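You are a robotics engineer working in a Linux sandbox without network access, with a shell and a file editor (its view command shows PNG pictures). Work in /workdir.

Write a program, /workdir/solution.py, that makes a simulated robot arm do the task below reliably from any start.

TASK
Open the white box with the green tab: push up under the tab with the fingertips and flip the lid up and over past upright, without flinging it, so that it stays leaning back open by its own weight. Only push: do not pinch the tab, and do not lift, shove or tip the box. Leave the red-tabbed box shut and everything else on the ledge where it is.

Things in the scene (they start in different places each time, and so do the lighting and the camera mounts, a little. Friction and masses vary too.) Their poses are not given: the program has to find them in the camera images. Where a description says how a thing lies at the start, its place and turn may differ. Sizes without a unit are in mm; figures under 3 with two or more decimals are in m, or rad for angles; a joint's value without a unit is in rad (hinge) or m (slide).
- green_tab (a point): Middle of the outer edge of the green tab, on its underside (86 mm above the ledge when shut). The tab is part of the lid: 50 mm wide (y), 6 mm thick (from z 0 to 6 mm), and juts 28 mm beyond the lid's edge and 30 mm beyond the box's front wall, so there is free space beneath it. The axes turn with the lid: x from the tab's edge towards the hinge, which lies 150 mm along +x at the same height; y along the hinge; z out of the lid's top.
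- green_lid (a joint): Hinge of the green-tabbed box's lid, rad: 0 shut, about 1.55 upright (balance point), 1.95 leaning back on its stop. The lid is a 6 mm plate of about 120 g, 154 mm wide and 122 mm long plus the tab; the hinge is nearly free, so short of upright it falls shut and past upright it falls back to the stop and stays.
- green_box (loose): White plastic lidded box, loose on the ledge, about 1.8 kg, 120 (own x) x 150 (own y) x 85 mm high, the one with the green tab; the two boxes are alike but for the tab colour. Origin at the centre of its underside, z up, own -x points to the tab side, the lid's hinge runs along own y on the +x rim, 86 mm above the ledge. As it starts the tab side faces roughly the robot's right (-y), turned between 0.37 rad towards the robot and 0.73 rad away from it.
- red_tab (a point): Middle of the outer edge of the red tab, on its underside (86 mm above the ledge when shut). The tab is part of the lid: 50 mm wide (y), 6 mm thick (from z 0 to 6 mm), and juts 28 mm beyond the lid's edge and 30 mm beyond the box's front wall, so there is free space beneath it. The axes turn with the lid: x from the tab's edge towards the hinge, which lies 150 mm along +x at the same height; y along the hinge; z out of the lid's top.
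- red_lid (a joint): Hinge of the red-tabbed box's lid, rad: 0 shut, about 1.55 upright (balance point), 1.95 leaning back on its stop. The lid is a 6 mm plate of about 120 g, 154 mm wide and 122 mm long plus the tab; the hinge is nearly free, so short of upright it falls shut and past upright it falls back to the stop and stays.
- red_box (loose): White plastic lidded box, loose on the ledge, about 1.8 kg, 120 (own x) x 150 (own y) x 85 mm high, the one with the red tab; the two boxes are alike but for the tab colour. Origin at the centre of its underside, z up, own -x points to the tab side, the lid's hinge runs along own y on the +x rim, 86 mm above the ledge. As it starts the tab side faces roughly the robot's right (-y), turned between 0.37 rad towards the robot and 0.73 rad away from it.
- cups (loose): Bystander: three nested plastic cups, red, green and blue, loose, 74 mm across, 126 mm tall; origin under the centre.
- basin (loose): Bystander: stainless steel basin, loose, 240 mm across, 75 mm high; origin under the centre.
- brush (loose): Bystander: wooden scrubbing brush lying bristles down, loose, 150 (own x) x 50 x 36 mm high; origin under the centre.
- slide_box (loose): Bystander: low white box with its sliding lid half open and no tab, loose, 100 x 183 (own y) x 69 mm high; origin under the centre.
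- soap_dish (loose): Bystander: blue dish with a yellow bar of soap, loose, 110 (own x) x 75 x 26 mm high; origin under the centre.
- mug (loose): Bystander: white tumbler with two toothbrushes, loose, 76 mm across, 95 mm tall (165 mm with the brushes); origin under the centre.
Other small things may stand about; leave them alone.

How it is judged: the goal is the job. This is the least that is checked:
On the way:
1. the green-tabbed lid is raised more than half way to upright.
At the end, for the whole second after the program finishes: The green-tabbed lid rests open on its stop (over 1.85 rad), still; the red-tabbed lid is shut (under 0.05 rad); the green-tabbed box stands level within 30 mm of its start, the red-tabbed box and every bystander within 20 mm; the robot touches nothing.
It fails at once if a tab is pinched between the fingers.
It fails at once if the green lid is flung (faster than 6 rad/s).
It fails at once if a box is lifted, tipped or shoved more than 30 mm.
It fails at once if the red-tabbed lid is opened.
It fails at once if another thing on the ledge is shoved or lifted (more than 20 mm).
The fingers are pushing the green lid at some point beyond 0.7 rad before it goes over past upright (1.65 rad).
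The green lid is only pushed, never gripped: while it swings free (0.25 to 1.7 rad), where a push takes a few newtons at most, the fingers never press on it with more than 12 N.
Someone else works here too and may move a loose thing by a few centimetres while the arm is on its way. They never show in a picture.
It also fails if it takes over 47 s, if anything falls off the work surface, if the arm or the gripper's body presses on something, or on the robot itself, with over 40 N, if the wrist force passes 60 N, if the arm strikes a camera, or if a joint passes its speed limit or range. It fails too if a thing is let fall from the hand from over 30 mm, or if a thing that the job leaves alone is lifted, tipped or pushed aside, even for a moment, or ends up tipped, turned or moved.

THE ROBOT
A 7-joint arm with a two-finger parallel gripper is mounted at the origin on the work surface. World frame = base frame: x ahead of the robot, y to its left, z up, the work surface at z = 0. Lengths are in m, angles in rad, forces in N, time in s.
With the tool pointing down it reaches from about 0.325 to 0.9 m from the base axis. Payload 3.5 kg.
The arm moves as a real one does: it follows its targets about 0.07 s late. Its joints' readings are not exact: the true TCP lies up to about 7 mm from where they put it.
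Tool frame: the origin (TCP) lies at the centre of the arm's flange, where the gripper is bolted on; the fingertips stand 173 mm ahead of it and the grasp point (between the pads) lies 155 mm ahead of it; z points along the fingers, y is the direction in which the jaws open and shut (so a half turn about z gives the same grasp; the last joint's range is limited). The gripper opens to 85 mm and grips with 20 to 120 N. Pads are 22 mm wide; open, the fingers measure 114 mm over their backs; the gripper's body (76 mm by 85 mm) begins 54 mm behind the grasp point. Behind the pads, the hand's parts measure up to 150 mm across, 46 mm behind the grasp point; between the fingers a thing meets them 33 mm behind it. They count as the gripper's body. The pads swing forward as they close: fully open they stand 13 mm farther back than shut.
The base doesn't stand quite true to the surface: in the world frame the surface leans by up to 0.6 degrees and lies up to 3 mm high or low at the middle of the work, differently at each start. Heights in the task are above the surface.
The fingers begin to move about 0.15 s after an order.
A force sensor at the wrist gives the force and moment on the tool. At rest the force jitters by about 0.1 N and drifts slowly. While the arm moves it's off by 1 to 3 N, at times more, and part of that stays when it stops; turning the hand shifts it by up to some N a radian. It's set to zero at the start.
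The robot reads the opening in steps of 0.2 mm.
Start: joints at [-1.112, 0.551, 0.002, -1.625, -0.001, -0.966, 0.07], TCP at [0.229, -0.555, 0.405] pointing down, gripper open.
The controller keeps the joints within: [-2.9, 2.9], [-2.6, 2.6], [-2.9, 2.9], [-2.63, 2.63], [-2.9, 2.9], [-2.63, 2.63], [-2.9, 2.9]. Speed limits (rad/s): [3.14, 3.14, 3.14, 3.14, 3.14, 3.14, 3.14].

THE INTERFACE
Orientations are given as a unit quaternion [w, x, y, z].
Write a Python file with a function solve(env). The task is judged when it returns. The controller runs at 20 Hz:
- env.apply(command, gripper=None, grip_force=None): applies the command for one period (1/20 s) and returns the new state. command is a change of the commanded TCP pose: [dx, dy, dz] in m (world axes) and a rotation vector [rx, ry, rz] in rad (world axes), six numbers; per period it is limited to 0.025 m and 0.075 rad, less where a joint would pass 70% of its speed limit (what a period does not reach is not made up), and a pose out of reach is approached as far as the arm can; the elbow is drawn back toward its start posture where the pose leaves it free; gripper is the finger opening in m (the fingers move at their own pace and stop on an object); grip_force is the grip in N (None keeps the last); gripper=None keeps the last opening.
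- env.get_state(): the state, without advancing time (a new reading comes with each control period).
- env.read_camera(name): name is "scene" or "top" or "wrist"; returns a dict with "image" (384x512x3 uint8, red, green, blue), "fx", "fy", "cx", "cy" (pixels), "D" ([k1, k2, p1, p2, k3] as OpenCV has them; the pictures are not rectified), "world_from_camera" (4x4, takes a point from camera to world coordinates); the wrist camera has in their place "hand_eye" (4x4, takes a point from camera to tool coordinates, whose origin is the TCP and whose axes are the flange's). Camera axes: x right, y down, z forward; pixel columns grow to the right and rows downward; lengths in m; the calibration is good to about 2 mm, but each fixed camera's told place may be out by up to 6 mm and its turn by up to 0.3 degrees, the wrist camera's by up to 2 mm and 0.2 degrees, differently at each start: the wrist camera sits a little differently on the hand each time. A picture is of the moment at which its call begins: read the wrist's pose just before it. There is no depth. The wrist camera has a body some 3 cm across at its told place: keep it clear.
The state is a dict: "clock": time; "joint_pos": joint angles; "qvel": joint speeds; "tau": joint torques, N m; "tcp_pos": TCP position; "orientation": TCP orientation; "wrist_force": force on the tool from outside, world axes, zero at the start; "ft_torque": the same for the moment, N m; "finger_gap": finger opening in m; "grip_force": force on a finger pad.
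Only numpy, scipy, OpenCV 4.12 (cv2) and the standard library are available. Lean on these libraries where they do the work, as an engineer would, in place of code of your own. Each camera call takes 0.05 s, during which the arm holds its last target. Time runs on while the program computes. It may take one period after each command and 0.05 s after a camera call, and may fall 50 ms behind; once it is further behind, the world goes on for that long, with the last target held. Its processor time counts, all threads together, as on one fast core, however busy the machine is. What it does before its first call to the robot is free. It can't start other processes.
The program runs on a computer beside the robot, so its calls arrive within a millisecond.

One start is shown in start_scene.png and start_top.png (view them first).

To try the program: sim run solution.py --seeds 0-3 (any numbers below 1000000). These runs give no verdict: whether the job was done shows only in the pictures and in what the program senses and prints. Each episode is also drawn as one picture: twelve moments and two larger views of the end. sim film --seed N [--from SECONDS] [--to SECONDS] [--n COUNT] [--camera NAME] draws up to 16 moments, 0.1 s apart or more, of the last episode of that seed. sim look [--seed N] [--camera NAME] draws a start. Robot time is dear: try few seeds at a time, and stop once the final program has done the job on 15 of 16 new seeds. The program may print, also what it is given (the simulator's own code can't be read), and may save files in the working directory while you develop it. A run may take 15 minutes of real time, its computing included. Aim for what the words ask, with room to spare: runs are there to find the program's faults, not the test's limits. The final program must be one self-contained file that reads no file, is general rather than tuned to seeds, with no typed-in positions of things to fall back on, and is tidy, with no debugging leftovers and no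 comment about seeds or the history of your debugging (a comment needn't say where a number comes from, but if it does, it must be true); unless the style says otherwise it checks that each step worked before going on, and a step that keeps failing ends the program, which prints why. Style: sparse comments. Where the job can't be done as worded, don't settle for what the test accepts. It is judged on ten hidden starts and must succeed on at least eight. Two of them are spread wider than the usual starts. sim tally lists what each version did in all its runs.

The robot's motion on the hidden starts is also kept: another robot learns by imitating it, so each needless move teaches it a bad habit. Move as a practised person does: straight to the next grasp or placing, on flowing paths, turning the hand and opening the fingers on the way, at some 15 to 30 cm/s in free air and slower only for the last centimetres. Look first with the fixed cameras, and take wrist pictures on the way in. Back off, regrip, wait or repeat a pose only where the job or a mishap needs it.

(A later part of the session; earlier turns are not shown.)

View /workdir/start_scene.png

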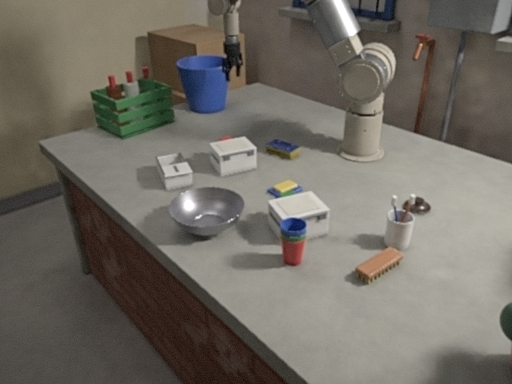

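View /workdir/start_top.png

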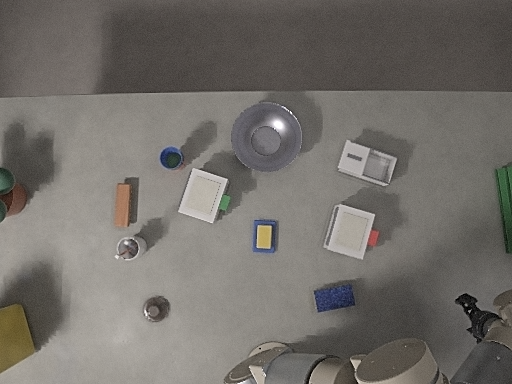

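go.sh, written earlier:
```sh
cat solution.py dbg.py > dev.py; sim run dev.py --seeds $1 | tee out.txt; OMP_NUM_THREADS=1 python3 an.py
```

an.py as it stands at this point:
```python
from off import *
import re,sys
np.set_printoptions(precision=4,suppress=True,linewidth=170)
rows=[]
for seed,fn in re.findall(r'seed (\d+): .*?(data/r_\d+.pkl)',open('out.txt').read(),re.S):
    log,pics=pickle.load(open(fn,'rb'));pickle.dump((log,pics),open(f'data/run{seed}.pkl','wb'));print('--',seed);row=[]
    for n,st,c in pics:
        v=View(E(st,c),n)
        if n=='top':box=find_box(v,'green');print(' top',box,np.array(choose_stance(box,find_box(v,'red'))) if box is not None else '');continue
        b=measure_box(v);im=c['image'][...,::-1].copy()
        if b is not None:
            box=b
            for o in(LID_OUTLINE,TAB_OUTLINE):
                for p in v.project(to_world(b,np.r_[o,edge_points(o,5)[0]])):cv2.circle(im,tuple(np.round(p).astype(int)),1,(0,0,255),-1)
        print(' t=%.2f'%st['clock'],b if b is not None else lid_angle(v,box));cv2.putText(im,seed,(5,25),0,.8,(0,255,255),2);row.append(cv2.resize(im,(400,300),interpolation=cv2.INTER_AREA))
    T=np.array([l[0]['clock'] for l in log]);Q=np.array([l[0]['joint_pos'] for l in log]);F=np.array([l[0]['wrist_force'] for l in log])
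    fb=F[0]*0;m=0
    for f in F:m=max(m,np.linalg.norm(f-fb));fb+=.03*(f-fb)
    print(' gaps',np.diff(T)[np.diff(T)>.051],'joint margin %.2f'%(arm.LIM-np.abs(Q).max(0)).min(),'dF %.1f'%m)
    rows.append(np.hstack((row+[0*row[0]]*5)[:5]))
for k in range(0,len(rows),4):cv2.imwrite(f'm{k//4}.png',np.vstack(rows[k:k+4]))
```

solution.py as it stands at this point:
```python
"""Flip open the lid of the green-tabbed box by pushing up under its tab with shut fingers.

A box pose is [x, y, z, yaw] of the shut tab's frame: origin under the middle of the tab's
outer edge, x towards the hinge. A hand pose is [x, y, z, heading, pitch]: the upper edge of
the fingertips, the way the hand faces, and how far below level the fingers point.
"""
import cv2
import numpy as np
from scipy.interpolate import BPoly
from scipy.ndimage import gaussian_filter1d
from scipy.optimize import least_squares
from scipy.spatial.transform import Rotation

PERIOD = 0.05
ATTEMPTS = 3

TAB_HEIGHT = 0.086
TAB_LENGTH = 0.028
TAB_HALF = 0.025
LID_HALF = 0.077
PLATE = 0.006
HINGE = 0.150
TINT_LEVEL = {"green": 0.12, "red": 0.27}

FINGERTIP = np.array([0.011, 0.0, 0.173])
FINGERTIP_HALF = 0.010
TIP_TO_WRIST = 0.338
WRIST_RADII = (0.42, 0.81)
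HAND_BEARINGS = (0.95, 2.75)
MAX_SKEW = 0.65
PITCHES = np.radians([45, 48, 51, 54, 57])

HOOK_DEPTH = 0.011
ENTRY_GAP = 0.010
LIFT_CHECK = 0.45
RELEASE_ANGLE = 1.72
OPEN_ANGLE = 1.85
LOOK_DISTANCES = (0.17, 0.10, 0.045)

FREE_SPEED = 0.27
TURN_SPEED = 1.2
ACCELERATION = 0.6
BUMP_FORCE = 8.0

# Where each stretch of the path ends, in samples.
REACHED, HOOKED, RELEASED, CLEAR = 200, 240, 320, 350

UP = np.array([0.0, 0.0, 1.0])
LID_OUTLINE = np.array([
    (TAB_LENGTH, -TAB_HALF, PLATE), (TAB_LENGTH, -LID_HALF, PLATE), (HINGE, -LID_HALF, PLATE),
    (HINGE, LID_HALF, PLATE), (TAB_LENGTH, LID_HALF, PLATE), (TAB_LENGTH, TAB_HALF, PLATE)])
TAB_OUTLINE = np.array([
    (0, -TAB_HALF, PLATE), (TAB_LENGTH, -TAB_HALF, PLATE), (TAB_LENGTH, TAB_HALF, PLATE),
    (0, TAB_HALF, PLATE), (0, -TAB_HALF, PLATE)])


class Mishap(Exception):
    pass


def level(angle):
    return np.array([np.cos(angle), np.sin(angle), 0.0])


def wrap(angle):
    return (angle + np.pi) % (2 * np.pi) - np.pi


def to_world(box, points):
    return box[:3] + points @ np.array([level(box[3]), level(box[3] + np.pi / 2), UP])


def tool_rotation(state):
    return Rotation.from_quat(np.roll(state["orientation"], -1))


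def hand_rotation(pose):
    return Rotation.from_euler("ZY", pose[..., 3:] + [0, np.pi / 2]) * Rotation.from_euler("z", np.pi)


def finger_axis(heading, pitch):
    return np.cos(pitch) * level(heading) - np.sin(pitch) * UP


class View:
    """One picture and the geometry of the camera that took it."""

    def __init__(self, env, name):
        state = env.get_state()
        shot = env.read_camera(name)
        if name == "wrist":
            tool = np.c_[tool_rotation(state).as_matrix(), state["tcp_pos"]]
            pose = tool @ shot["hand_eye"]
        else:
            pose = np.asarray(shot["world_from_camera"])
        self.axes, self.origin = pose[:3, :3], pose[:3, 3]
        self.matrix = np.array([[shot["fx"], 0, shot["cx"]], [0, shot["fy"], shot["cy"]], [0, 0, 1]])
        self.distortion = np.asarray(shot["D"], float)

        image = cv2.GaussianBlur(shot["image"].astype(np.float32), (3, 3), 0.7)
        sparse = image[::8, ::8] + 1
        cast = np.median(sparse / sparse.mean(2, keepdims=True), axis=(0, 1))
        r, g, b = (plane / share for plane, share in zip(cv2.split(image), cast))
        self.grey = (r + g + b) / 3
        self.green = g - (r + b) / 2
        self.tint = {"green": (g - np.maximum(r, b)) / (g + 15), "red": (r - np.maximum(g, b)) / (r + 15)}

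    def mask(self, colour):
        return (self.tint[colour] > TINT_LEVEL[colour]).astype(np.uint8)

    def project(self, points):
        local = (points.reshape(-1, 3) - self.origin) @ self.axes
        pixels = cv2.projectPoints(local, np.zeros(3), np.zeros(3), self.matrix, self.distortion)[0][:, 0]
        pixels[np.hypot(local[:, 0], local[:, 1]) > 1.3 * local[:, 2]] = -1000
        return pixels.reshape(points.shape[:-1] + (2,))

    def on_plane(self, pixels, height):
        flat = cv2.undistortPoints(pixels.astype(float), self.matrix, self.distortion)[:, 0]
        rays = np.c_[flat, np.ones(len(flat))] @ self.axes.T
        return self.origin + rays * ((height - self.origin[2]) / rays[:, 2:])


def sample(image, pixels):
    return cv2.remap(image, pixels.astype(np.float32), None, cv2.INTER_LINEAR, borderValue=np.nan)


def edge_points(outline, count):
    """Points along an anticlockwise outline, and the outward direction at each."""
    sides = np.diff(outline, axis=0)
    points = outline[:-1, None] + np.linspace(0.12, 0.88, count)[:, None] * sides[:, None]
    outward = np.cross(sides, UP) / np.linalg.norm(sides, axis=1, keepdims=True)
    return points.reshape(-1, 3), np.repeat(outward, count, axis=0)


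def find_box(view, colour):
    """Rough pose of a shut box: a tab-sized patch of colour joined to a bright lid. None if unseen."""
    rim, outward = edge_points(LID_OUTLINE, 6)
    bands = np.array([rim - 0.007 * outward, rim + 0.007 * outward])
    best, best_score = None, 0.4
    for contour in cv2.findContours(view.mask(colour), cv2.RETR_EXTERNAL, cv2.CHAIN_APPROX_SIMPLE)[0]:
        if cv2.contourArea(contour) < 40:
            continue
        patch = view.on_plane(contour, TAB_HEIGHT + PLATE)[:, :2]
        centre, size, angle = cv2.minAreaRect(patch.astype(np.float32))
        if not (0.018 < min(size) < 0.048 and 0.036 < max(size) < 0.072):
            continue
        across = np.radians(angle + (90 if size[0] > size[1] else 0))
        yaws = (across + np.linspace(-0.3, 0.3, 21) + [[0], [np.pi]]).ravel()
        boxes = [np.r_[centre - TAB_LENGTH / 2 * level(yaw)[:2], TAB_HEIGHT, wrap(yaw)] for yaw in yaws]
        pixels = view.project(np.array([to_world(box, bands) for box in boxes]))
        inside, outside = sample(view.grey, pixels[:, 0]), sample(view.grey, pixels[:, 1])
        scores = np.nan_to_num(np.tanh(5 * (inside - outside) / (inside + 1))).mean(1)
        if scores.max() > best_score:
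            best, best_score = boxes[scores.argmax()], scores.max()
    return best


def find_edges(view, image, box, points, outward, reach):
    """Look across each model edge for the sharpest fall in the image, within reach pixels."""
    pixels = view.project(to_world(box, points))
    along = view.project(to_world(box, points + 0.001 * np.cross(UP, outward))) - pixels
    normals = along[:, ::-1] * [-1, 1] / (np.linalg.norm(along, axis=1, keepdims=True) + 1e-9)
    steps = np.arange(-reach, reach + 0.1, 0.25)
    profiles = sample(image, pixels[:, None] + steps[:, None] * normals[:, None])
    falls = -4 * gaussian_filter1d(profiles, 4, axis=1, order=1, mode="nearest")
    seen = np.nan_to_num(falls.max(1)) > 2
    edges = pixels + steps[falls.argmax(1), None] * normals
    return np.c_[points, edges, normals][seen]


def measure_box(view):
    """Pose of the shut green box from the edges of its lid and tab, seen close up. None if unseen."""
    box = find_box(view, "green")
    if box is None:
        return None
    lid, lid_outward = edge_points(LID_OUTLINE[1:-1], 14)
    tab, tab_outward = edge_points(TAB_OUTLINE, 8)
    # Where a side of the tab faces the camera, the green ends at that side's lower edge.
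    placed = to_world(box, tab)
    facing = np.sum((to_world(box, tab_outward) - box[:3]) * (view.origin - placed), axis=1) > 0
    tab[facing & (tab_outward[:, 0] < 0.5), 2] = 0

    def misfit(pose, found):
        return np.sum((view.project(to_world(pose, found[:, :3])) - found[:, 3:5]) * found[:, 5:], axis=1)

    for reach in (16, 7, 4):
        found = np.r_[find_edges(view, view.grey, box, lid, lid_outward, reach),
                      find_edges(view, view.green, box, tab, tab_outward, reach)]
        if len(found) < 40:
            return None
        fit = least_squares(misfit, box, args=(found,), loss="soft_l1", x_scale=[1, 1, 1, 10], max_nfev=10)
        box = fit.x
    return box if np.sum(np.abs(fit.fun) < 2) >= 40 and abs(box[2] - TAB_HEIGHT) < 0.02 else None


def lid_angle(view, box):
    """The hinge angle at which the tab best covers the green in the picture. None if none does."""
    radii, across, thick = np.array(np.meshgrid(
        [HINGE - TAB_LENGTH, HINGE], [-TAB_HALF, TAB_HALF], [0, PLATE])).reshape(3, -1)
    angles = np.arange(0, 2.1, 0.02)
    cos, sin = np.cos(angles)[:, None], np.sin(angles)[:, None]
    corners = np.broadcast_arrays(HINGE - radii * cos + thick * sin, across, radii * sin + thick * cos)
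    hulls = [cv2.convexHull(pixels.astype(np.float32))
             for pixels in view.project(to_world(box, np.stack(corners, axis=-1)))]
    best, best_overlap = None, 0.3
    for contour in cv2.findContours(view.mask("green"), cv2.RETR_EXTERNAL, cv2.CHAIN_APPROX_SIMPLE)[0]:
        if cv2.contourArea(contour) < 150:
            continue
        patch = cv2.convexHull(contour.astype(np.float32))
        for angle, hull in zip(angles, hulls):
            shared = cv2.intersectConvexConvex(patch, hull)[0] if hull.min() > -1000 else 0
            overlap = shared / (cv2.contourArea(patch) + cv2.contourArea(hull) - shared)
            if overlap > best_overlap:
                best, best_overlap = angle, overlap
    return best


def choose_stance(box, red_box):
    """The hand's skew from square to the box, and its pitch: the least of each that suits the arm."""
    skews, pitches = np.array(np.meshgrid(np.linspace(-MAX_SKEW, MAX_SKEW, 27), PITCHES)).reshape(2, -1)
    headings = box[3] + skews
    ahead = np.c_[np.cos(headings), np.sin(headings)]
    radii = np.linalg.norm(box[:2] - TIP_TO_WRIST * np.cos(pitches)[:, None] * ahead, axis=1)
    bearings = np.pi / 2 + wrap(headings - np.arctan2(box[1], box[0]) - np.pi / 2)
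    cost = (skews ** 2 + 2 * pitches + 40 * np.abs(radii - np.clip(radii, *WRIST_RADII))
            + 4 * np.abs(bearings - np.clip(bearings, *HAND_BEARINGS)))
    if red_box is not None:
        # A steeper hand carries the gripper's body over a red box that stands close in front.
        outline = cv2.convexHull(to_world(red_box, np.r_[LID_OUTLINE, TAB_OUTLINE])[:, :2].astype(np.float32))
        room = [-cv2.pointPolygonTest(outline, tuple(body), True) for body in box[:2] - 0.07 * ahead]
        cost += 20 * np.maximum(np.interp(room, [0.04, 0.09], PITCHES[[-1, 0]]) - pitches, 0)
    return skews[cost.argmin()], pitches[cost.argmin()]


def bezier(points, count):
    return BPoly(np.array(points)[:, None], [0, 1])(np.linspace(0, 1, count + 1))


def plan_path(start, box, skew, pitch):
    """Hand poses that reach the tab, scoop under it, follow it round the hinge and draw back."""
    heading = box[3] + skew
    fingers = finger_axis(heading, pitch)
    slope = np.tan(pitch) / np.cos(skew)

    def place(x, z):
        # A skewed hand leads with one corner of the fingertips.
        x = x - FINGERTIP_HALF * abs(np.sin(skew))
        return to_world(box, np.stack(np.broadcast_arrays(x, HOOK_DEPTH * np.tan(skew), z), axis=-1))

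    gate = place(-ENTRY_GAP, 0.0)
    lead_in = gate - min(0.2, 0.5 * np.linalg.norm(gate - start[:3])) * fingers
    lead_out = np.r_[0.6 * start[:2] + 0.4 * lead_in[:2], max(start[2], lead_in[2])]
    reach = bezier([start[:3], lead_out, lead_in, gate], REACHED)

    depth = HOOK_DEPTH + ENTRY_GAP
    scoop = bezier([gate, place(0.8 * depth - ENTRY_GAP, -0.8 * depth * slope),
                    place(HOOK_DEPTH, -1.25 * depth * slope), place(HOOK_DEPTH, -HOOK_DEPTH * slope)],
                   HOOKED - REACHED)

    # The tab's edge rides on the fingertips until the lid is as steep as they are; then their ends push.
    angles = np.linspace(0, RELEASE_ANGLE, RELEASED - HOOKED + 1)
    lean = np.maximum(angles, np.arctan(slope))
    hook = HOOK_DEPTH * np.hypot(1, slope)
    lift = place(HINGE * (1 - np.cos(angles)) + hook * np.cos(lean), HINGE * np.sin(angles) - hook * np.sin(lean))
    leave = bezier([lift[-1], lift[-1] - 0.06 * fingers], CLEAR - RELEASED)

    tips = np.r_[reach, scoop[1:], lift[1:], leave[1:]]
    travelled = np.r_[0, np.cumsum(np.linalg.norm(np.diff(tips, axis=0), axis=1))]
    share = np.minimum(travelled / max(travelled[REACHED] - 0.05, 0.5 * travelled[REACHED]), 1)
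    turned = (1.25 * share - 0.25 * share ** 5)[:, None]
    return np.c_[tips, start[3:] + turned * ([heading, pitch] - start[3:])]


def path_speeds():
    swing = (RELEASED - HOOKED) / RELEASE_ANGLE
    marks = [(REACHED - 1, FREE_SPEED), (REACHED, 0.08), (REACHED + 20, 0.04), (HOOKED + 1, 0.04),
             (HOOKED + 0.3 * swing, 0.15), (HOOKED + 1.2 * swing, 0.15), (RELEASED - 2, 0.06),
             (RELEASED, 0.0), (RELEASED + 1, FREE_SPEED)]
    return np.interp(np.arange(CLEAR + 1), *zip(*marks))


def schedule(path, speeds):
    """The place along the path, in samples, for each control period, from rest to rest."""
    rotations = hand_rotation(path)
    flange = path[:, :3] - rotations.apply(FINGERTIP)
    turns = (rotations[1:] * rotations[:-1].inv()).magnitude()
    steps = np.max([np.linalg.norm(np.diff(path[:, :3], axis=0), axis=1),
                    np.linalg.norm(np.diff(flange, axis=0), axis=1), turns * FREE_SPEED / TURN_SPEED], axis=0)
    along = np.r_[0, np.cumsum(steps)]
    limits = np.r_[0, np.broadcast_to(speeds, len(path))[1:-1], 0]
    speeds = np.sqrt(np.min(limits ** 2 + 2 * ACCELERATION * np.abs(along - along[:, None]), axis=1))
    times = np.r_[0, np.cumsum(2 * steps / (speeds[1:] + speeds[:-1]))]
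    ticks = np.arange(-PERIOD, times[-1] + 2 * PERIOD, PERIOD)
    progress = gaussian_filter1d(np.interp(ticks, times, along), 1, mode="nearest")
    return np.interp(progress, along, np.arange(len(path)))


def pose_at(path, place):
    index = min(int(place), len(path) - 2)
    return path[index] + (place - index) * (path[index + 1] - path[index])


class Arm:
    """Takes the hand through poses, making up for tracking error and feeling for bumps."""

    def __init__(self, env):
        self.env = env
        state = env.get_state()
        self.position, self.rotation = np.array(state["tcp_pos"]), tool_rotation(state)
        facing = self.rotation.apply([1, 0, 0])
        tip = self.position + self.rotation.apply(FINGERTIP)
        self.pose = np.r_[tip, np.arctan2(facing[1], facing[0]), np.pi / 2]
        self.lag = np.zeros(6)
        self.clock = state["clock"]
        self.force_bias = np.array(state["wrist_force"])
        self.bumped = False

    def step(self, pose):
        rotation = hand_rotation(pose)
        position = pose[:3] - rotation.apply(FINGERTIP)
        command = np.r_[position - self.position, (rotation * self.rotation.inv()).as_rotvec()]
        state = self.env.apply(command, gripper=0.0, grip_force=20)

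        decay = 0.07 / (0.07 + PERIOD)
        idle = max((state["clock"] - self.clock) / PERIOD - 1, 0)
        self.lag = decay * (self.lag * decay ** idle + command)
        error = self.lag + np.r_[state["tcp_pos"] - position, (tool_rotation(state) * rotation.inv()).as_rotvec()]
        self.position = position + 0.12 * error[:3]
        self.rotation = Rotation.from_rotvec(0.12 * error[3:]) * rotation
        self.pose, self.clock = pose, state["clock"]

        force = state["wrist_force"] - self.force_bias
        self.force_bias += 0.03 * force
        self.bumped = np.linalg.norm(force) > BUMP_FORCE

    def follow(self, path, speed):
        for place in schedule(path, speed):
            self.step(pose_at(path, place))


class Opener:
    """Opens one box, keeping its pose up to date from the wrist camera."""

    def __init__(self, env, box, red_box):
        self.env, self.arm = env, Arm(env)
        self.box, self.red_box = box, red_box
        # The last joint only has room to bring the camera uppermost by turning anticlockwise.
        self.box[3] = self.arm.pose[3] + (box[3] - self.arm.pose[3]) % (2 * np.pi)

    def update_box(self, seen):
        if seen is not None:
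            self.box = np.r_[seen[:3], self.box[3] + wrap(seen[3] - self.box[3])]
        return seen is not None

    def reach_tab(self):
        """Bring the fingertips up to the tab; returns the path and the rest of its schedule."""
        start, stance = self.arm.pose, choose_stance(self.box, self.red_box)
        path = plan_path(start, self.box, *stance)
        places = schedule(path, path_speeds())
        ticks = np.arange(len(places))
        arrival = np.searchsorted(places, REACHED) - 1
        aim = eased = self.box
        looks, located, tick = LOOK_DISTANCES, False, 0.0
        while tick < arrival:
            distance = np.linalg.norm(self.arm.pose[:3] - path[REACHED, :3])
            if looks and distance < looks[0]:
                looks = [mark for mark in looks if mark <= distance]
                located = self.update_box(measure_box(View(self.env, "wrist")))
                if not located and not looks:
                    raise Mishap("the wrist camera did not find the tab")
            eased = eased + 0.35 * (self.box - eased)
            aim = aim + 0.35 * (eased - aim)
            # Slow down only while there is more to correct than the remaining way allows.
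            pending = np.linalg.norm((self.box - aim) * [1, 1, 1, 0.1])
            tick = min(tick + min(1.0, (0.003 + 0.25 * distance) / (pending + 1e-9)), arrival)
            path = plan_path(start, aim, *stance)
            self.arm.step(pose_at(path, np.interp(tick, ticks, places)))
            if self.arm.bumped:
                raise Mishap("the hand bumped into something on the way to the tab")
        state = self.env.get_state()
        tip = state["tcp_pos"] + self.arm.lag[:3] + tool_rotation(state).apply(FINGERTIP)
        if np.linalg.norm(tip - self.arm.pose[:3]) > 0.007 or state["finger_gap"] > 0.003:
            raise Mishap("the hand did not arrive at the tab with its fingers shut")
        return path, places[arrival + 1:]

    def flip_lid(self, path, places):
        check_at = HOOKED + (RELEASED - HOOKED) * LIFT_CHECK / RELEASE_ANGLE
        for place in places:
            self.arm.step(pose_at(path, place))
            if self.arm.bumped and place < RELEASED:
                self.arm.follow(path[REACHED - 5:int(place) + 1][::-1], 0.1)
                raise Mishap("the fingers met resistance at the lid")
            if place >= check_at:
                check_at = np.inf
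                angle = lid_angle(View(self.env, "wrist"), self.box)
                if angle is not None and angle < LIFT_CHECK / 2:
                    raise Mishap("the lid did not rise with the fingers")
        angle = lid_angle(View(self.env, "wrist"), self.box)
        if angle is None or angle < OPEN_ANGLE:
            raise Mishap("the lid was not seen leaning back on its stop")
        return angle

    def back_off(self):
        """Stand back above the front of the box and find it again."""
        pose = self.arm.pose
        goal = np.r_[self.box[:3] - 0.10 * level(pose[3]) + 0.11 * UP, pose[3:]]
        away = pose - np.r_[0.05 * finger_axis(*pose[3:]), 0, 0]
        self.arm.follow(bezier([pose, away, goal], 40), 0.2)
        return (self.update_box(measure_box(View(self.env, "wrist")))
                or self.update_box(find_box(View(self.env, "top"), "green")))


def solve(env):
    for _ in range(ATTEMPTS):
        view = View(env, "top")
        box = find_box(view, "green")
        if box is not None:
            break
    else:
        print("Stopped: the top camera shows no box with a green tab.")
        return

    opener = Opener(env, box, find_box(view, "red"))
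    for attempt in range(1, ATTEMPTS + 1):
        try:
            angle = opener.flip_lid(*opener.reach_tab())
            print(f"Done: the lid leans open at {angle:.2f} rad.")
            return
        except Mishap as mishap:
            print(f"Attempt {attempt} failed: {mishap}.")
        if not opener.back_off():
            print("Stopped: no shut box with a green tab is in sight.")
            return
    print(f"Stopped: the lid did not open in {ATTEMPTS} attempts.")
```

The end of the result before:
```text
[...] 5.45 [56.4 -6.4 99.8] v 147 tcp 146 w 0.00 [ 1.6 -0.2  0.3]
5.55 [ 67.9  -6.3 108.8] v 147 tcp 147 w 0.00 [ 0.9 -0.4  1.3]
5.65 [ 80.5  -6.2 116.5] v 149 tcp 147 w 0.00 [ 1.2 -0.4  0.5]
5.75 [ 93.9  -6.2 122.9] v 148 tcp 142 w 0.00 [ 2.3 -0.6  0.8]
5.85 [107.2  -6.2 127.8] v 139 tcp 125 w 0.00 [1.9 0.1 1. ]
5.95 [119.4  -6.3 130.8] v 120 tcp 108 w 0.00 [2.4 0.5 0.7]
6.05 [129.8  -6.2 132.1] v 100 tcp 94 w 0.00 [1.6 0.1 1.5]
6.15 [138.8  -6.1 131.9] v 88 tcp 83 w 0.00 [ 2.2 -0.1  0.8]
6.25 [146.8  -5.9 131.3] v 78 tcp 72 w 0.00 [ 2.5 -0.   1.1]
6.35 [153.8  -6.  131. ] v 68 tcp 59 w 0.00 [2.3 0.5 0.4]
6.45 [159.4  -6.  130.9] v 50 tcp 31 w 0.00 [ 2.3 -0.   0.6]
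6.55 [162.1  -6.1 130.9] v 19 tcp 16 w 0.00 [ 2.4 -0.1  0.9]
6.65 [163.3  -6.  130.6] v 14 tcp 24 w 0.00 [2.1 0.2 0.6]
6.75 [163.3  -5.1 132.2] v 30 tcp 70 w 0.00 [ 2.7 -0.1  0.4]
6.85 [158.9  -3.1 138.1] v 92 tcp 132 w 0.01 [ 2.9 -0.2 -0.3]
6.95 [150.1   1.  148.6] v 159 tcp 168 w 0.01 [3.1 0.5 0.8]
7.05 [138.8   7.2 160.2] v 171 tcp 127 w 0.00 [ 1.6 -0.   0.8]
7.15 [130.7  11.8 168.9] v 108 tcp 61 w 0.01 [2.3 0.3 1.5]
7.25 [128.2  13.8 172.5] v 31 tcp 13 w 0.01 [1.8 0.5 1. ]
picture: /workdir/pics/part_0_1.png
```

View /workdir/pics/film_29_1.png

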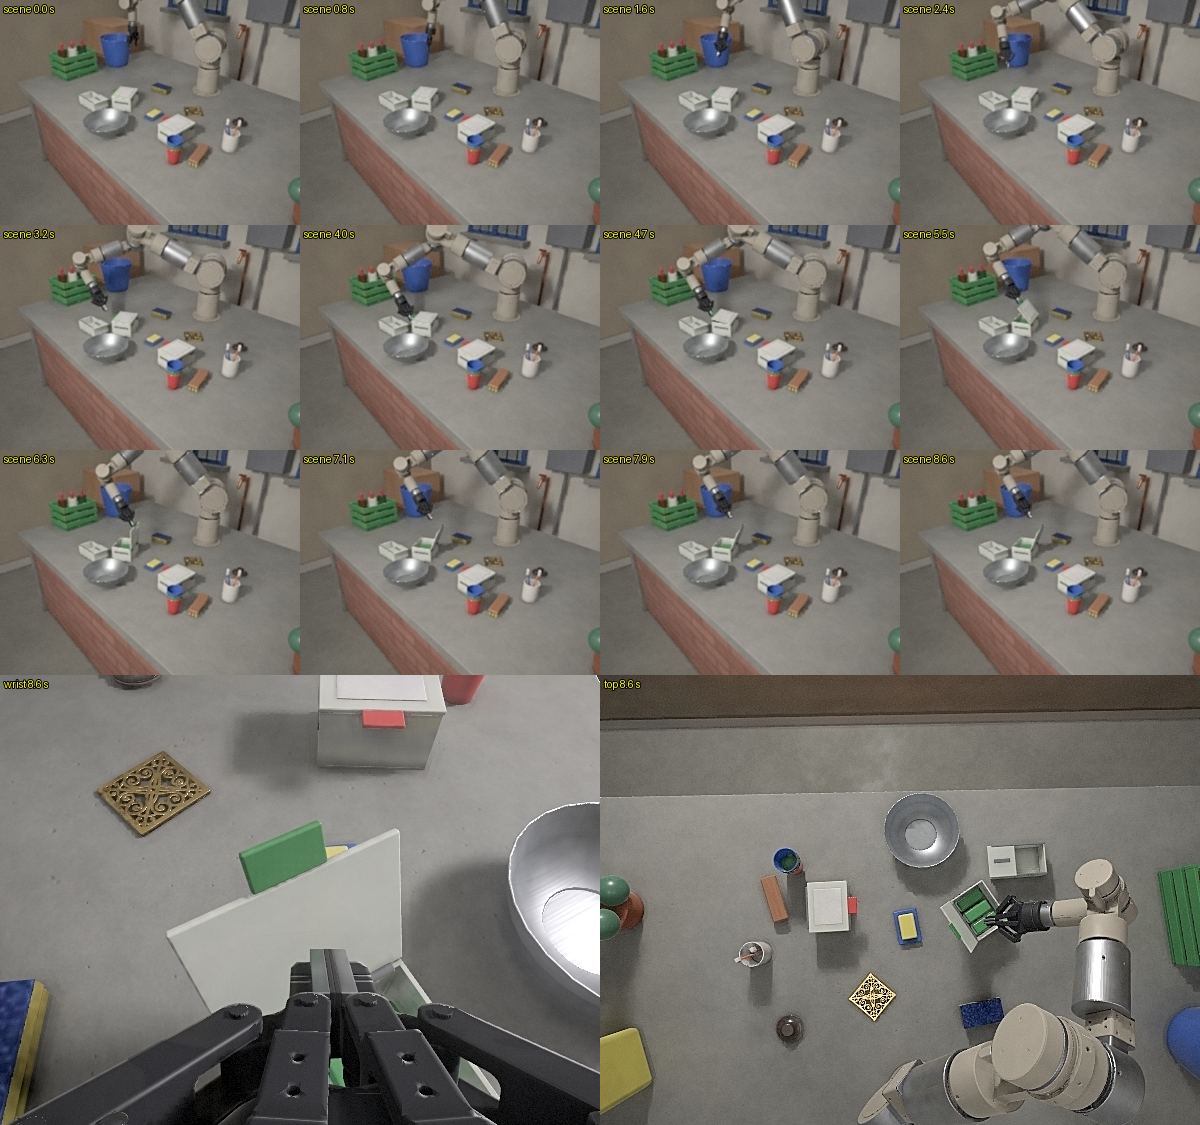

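```bash
cd /workdir; sim film --seed 2 --from 6.3 --to 7.8 --n 16 --camera wrist | awk '{print $2}' | xargs -I{} cp {} f.png; sim tally
```

View /workdir/f.png

```text
version 1, grab.py: 2 runs, on seeds 0-1; peak wrist force 0 N, highest fall 0 mm, largest shift of a thing to be left alone 0 mm
version 2, grab.py: 22 runs, on seeds 2-23; peak wrist force 0 N, highest fall 0 mm, largest shift of a thing to be left alone 0 mm
version 3, probe.py: 2 runs, on seeds 0-1; peak wrist force 3 N, highest fall 0 mm, largest shift of a thing to be left alone 0 mm
version 4, dev.py: 3 runs, on seeds 0-2; peak wrist force 5 N, highest fall 0 mm, largest shift of a thing to be left alone 0 mm
The program as it stands hasn't run.
```

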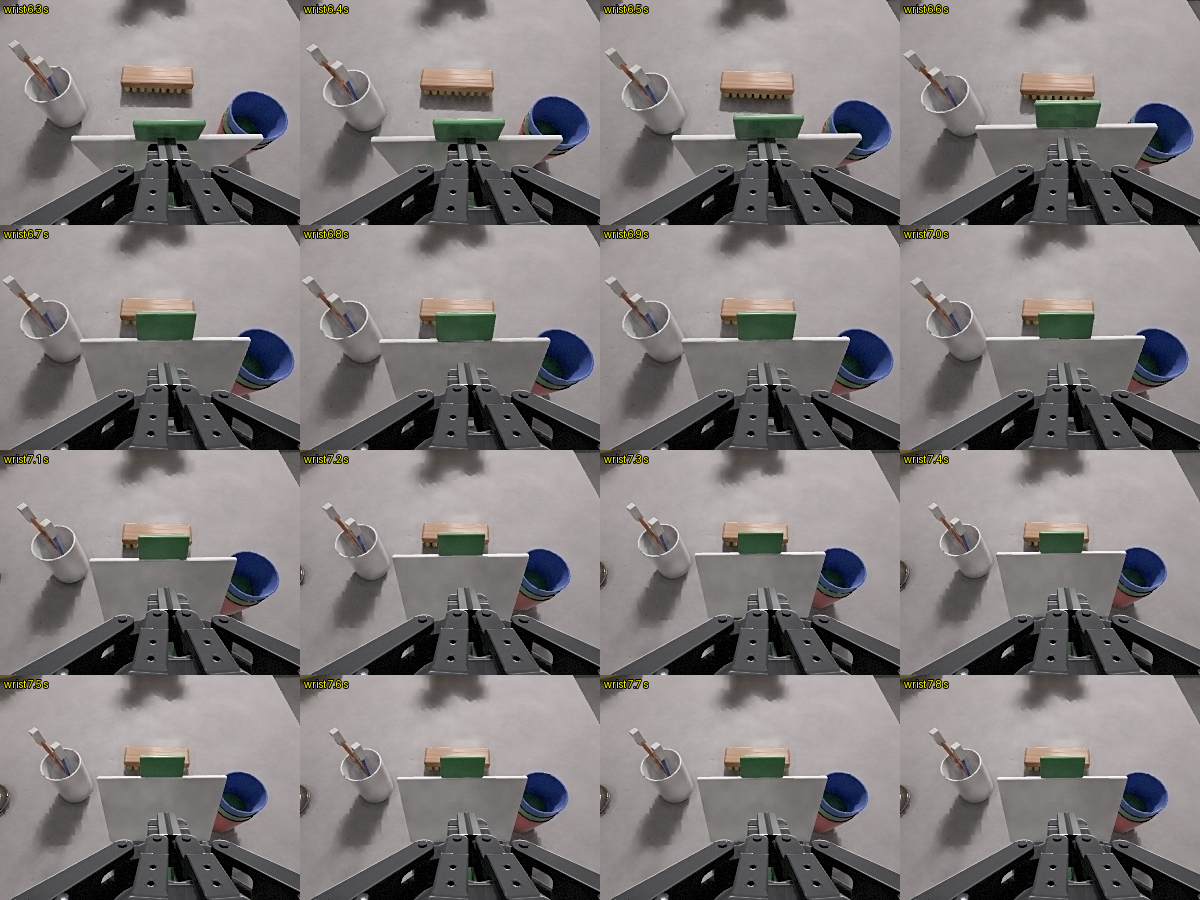

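```bash
cd /workdir; python3 - <<'E'
s=open('solution.py').read()
def sub(a,b,new):
    global s
    i=s.index(a);j=s.index(b,i) if b else len(s);s=s[:i]+new+s[j:]
def rep(a,b):
    global s
    assert a in s,a;s=s.replace(a,b)
sub('def lid_angle','def choose_stance','''def lid_angle(view, box, low, high):
    """The hinge angle, from low to high, that puts the tab on green and the lid off it. None if none does."""
    radii, across = np.array(np.meshgrid(HINGE - TAB_LENGTH * np.linspace(0.05, 1.95, 20),
                                         TAB_HALF * np.linspace(-0.8, 0.8, 5))).reshape(2, -1)
    angles = np.arange(low, high, 0.01)
    cos, sin = np.cos(angles)[:, None], np.sin(angles)[:, None]
    points = np.broadcast_arrays(HINGE - radii * cos + PLATE / 2 * sin, across, radii * sin + PLATE / 2 * cos)
    pixels = view.project(to_world(box, np.stack(points, axis=-1)))
    green = np.nan_to_num(sample(view.mask("green").astype(np.float32), pixels))
    on_tab = radii > HINGE - TAB_LENGTH
    scores = green[:, on_tab].mean(1) - green[:, ~on_tab].mean(1)
    return np.median(angles[scores > scores.max() - 0.1]) if scores.max() > 0.5 else None


''')
sub('def path_speeds','def schedule','''def path_speeds(path):
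    distances = np.linalg.norm(path[:REACHED, :3] - path[REACHED, :3], axis=1)
    swing = (RELEASED - HOOKED) / RELEASE_ANGLE
    marks = [(REACHED, 0.07), (REACHED + 20, 0.04), (HOOKED, 0.045), (HOOKED + 0.25 * swing, 0.14),
             (HOOKED + 1.2 * swing, 0.15), (RELEASED - 1, 0.06), (RELEASED, 0.0), (RELEASED + 1, FREE_SPEED)]
    return np.r_[np.interp(distances, [0, 0.06, 0.14, 0.22], [0.07, 0.15, 0.18, FREE_SPEED]),
                 np.interp(np.arange(REACHED, CLEAR + 1), *zip(*marks))]


''')
rep('path_speeds())','path_speeds(path))')
rep('HOOK_DEPTH = 0.011\n','HOOK_DEPTH = 0.0125\nHOOK_RELIEF = 0.002\n')
rep('''    hook = HOOK_DEPTH * np.hypot(1, slope)
''','''    # Easing outwards at first keeps the sloping fingertips from wedging against that edge.
    hook = (HOOK_DEPTH - np.interp(angles, [0, 0.4], [0, HOOK_RELIEF])) * np.hypot(1, slope)
''')
rep('(0.17, 0.10, 0.045)','(0.14, 0.075, 0.035)')
rep('OPEN_ANGLE = 1.85','UPRIGHT = 1.55\nOPEN_ANGLE = 1.85')
rep('''        self.bumped = False
''','''        self.force = np.zeros(3)
''')
sub('        force = state["wrist_force"] - self','class Opener','''        self.force += 0.5 * (state["wrist_force"] - self.force_bias - self.force)
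        self.force_bias += 0.03 * self.force

    def feels(self, force):
        return np.linalg.norm(self.force) > force

    def follow(self, path, speed, force_limit=np.inf):
        for place in schedule(path, speed):
            self.step(pose_at(path, place))
            if self.feels(force_limit):
                break


''')
rep('if self.arm.bumped:','if self.arm.feels(BUMP_FORCE):')
sub('    def flip_lid','    def back_off','''    def flip_lid(self, path, places):
        """Scoop under the tab and push the lid over; returns the angle at which it is left."""
        check_at = HOOKED + (RELEASED - HOOKED) * LIFT_CHECK / RELEASE_ANGLE
        try:
            for place in places:
                self.arm.step(pose_at(path, place))
                if self.arm.feels(BUMP_FORCE) and place < RELEASED:
                    raise Mishap("the fingers met resistance at the lid")
                if place >= check_at:
                    check_at = np.inf
                    if lid_angle(View(self.env, "wrist"), self.box, LIFT_CHECK - 0.2, LIFT_CHECK + 0.2) is None:
                        raise Mishap("the lid did not rise with the fingers")
        except Mishap:
            # Going back the same way sets the lid down gently if it is on the fingers.
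            self.arm.follow(path[REACHED - 5:int(place) + 1][::-1], 0.1, 3 * BUMP_FORCE)
            raise
        angle = lid_angle(View(self.env, "wrist"), self.box, UPRIGHT, UPRIGHT + 0.7)
        if angle is None:
            raise Mishap("the lid was not seen leaning back")
        return angle

''')
rep('''            print(f"Done: the lid leans open at {angle:.2f} rad.")
''','''            verdict = "Done: the lid rests open" if angle > OPEN_ANGLE else "Stopped: the lid looks short of its stop"
            print(f"{verdict}, at about {angle:.2f} rad.")
''')
open('solution.py','w').write(s)
s=open('an.py').read()
rep('lid_angle(v,box)','(lid_angle(v,box,.25,.65),lid_angle(v,box,1.55,2.25))')
rep('for f in F:m=max(m,np.linalg.norm(f-fb));fb+=.03*(f-fb)','g=0*fb\n    for f in F:g+=.5*(f-fb-g);m=max(m,np.linalg.norm(g));fb+=.03*g')
open('an.py','w').write(s)
E
sh go.sh 3-10
```

View /workdir/m0.png

View /workdir/m1.png

```text
seed 3: ran (9.2 s)
  peaks (forces smoothed over 0.04 s; joint_speed as a share of its limit): {'wrist_N': 2.96, 'joint_speed': 0.41}
  printed:
    Done: the lid rests open, at about 1.94 rad.
    data/r_5199176.pkl
seed 4: ran (8.9 s)
  peaks (forces smoothed over 0.04 s; joint_speed as a share of its limit): {'wrist_N': 3.07, 'joint_speed': 0.6}
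  printed:
    Done: the lid rests open, at about 1.93 rad.
    data/r_5195201.pkl
seed 5: ran (9.05 s)
  peaks (forces smoothed over 0.04 s; joint_speed as a share of its limit): {'wrist_N': 2.54, 'joint_speed': 0.46}
  printed:
    Done: the lid rests open, at about 1.93 rad.
    data/r_5201271.pkl
seed 6: ran (9.15 s)
  peaks (forces smoothed over 0.04 s; joint_speed as a share of its limit): {'wrist_N': 3.14, 'joint_speed': 0.57}
  printed:
    Done: the lid rests open, at about 1.90 rad.
    data/r_5573308.pkl
seed 7: ran (8.9 s)
  peaks (forces smoothed over 0.04 s; joint_speed as a share of its limit): {'wrist_N': 2.63, 'joint_speed': 0.48}
  printed:
    Done: the lid rests open, at about 1.92 rad.
    data/r_4999799.pkl
seed 8: ran (9.95 s)
  peaks (forces smoothed over 0.04 s; joint_speed as a share of its limit): {'wrist_N': 2.53, 'joint_speed': 0.43}
  printed:
    Done: the lid rests open, at about 1.92 rad.
    data/r_5468953.pkl
seed 9: ran (9.55 s)
  peaks (forces smoothed over 0.04 s; joint_speed as a share of its limit): {'wrist_N': 3.02, 'joint_speed': 0.4}
  printed:
    Done: the lid rests open, at about 1.93 rad.
    data/r_5300594.pkl
seed 10: ran (8.9 s)
  peaks (forces smoothed over 0.04 s; joint_speed as a share of its limit): {'wrist_N': 2.89, 'joint_speed': 0.55}
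  printed:
    Done: the lid rests open, at about 1.92 rad.
    data/r_5566548.pkl
seed 3 drawn, picture: /workdir/pics/film_37_3.png
seed 4 drawn, picture: /workdir/pics/film_37_4.png
seed 5 drawn, picture: /workdir/pics/film_37_5.png
seed 6 drawn, picture: /workdir/pics/film_37_6.png
seed 7 drawn, picture: /workdir/pics/film_37_7.png
seed 8 drawn, picture: /workdir/pics/film_37_8.png
seed 9 drawn, picture: /workdir/pics/film_37_9.png
seed 10 drawn, picture: /workdir/pics/film_37_10.png
8 run
-- 3
 top [ 0.5859 -0.2675  0.086   2.1078] [-0.35    0.7854]
 t=2.85 [ 0.5798 -0.265   0.0769  2.1209]
 t=3.40 [ 0.5799 -0.2658  0.0776  2.1145]
 t=3.70 [ 0.5798 -0.2661  0.0779  2.1139]
 t=5.60 (np.float64(0.42000000000000015), None)
 t=7.85 (None, np.float64(1.9350000000000005))
 gaps [0.1 0.1 0.1 0.1] joint margin 0.58 dF 2.2
-- 4
 top [0.5008 0.1125 0.086  0.9636] [0.25   0.7854]
 t=2.70 [0.5046 0.1145 0.0824 0.9852]
 t=3.15 [0.5045 0.113  0.0834 0.9826]
 t=3.45 [0.5045 0.1124 0.0839 0.9819]
 t=5.30 (np.float64(0.3900000000000001), None)
 t=7.55 (None, np.float64(1.9300000000000004))
 gaps [0.1 0.1 0.1 0.1] joint margin 0.29 dF 2.0
-- 5
 top [ 0.3947 -0.3612  0.086   1.6056] [0.     0.7854]
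 t=2.45 [ 0.3915 -0.3608  0.0767  1.6193]
 t=3.25 [ 0.3912 -0.3614  0.0783  1.6129]
 t=3.60 [ 0.3912 -0.3618  0.0787  1.6135]
 t=5.45 (np.float64(0.43500000000000016), None)
 t=7.70 (None, np.float64(1.9250000000000003))
 gaps [0.1 0.1 0.1 0.1] joint margin 0.43 dF 2.8
-- 6
 top [0.4581 0.2004 0.086  1.4364] [0.     0.7854]
 t=2.95 [0.4592 0.205  0.0853 1.4631]
 t=3.40 [0.4598 0.2039 0.0861 1.4589]
 t=3.70 [0.46   0.2032 0.0863 1.459 ]
 t=5.55 (np.float64(0.40500000000000014), None)
 t=7.80 (None, np.float64(1.9000000000000004))
 gaps [0.1 0.1 0.1 0.1] joint margin 0.29 dF 2.2
-- 7
 top [ 0.4314 -0.1773  0.086   1.6224] [0.     0.7854]
 t=2.65 [ 0.4255 -0.1746  0.0801  1.6055]
 t=3.15 [ 0.4261 -0.1754  0.0812  1.6044]
 t=3.50 [ 0.4263 -0.176   0.0817  1.6048]
 t=5.35 (np.float64(0.44000000000000017), None)
 t=7.55 (None, np.float64(1.9150000000000005))
 gaps [0.1 0.1 0.1 0.1] joint margin 0.48 dF 2.0
-- 8
 top [0.522  0.1985 0.086  2.2907] [0.     0.7854]
 t=3.65 (None, None)
 t=4.15 [0.5172 0.198  0.0806 2.2984]
 t=4.50 [0.5174 0.1971 0.081  2.2962]
 t=6.35 (np.float64(0.43500000000000016), None)
 t=8.60 (None, np.float64(1.9200000000000004))
 gaps [0.1 0.1 0.1 0.1] joint margin 0.53 dF 3.1
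-- 9
 top [ 0.5748 -0.2035  0.086   2.3269] [-0.2     0.7854]
 t=3.15 [ 0.5645 -0.2071  0.0815  2.3253]
 t=3.75 [ 0.5645 -0.2082  0.0822  2.3201]
 t=4.10 [ 0.5646 -0.2088  0.0825  2.3182]
 t=5.95 (np.float64(0.41000000000000014), None)
 t=8.20 (None, np.float64(1.9300000000000004))
 gaps [0.1 0.1 0.1 0.1] joint margin 0.39 dF 2.2
-- 10
 top [0.5849 0.0742 0.086  0.9821] [0.1    0.7854]
 t=2.70 [0.5823 0.075  0.0809 1.0048]
 t=3.15 [0.5825 0.074  0.0816 1.0024]
 t=3.45 [0.5825 0.0735 0.0818 1.0019]
 t=5.30 (np.float64(0.40000000000000013), None)
 t=7.55 (None, np.float64(1.9150000000000005))
 gaps [0.1 0.1 0.1 0.1] joint margin 0.37 dF 1.8
```

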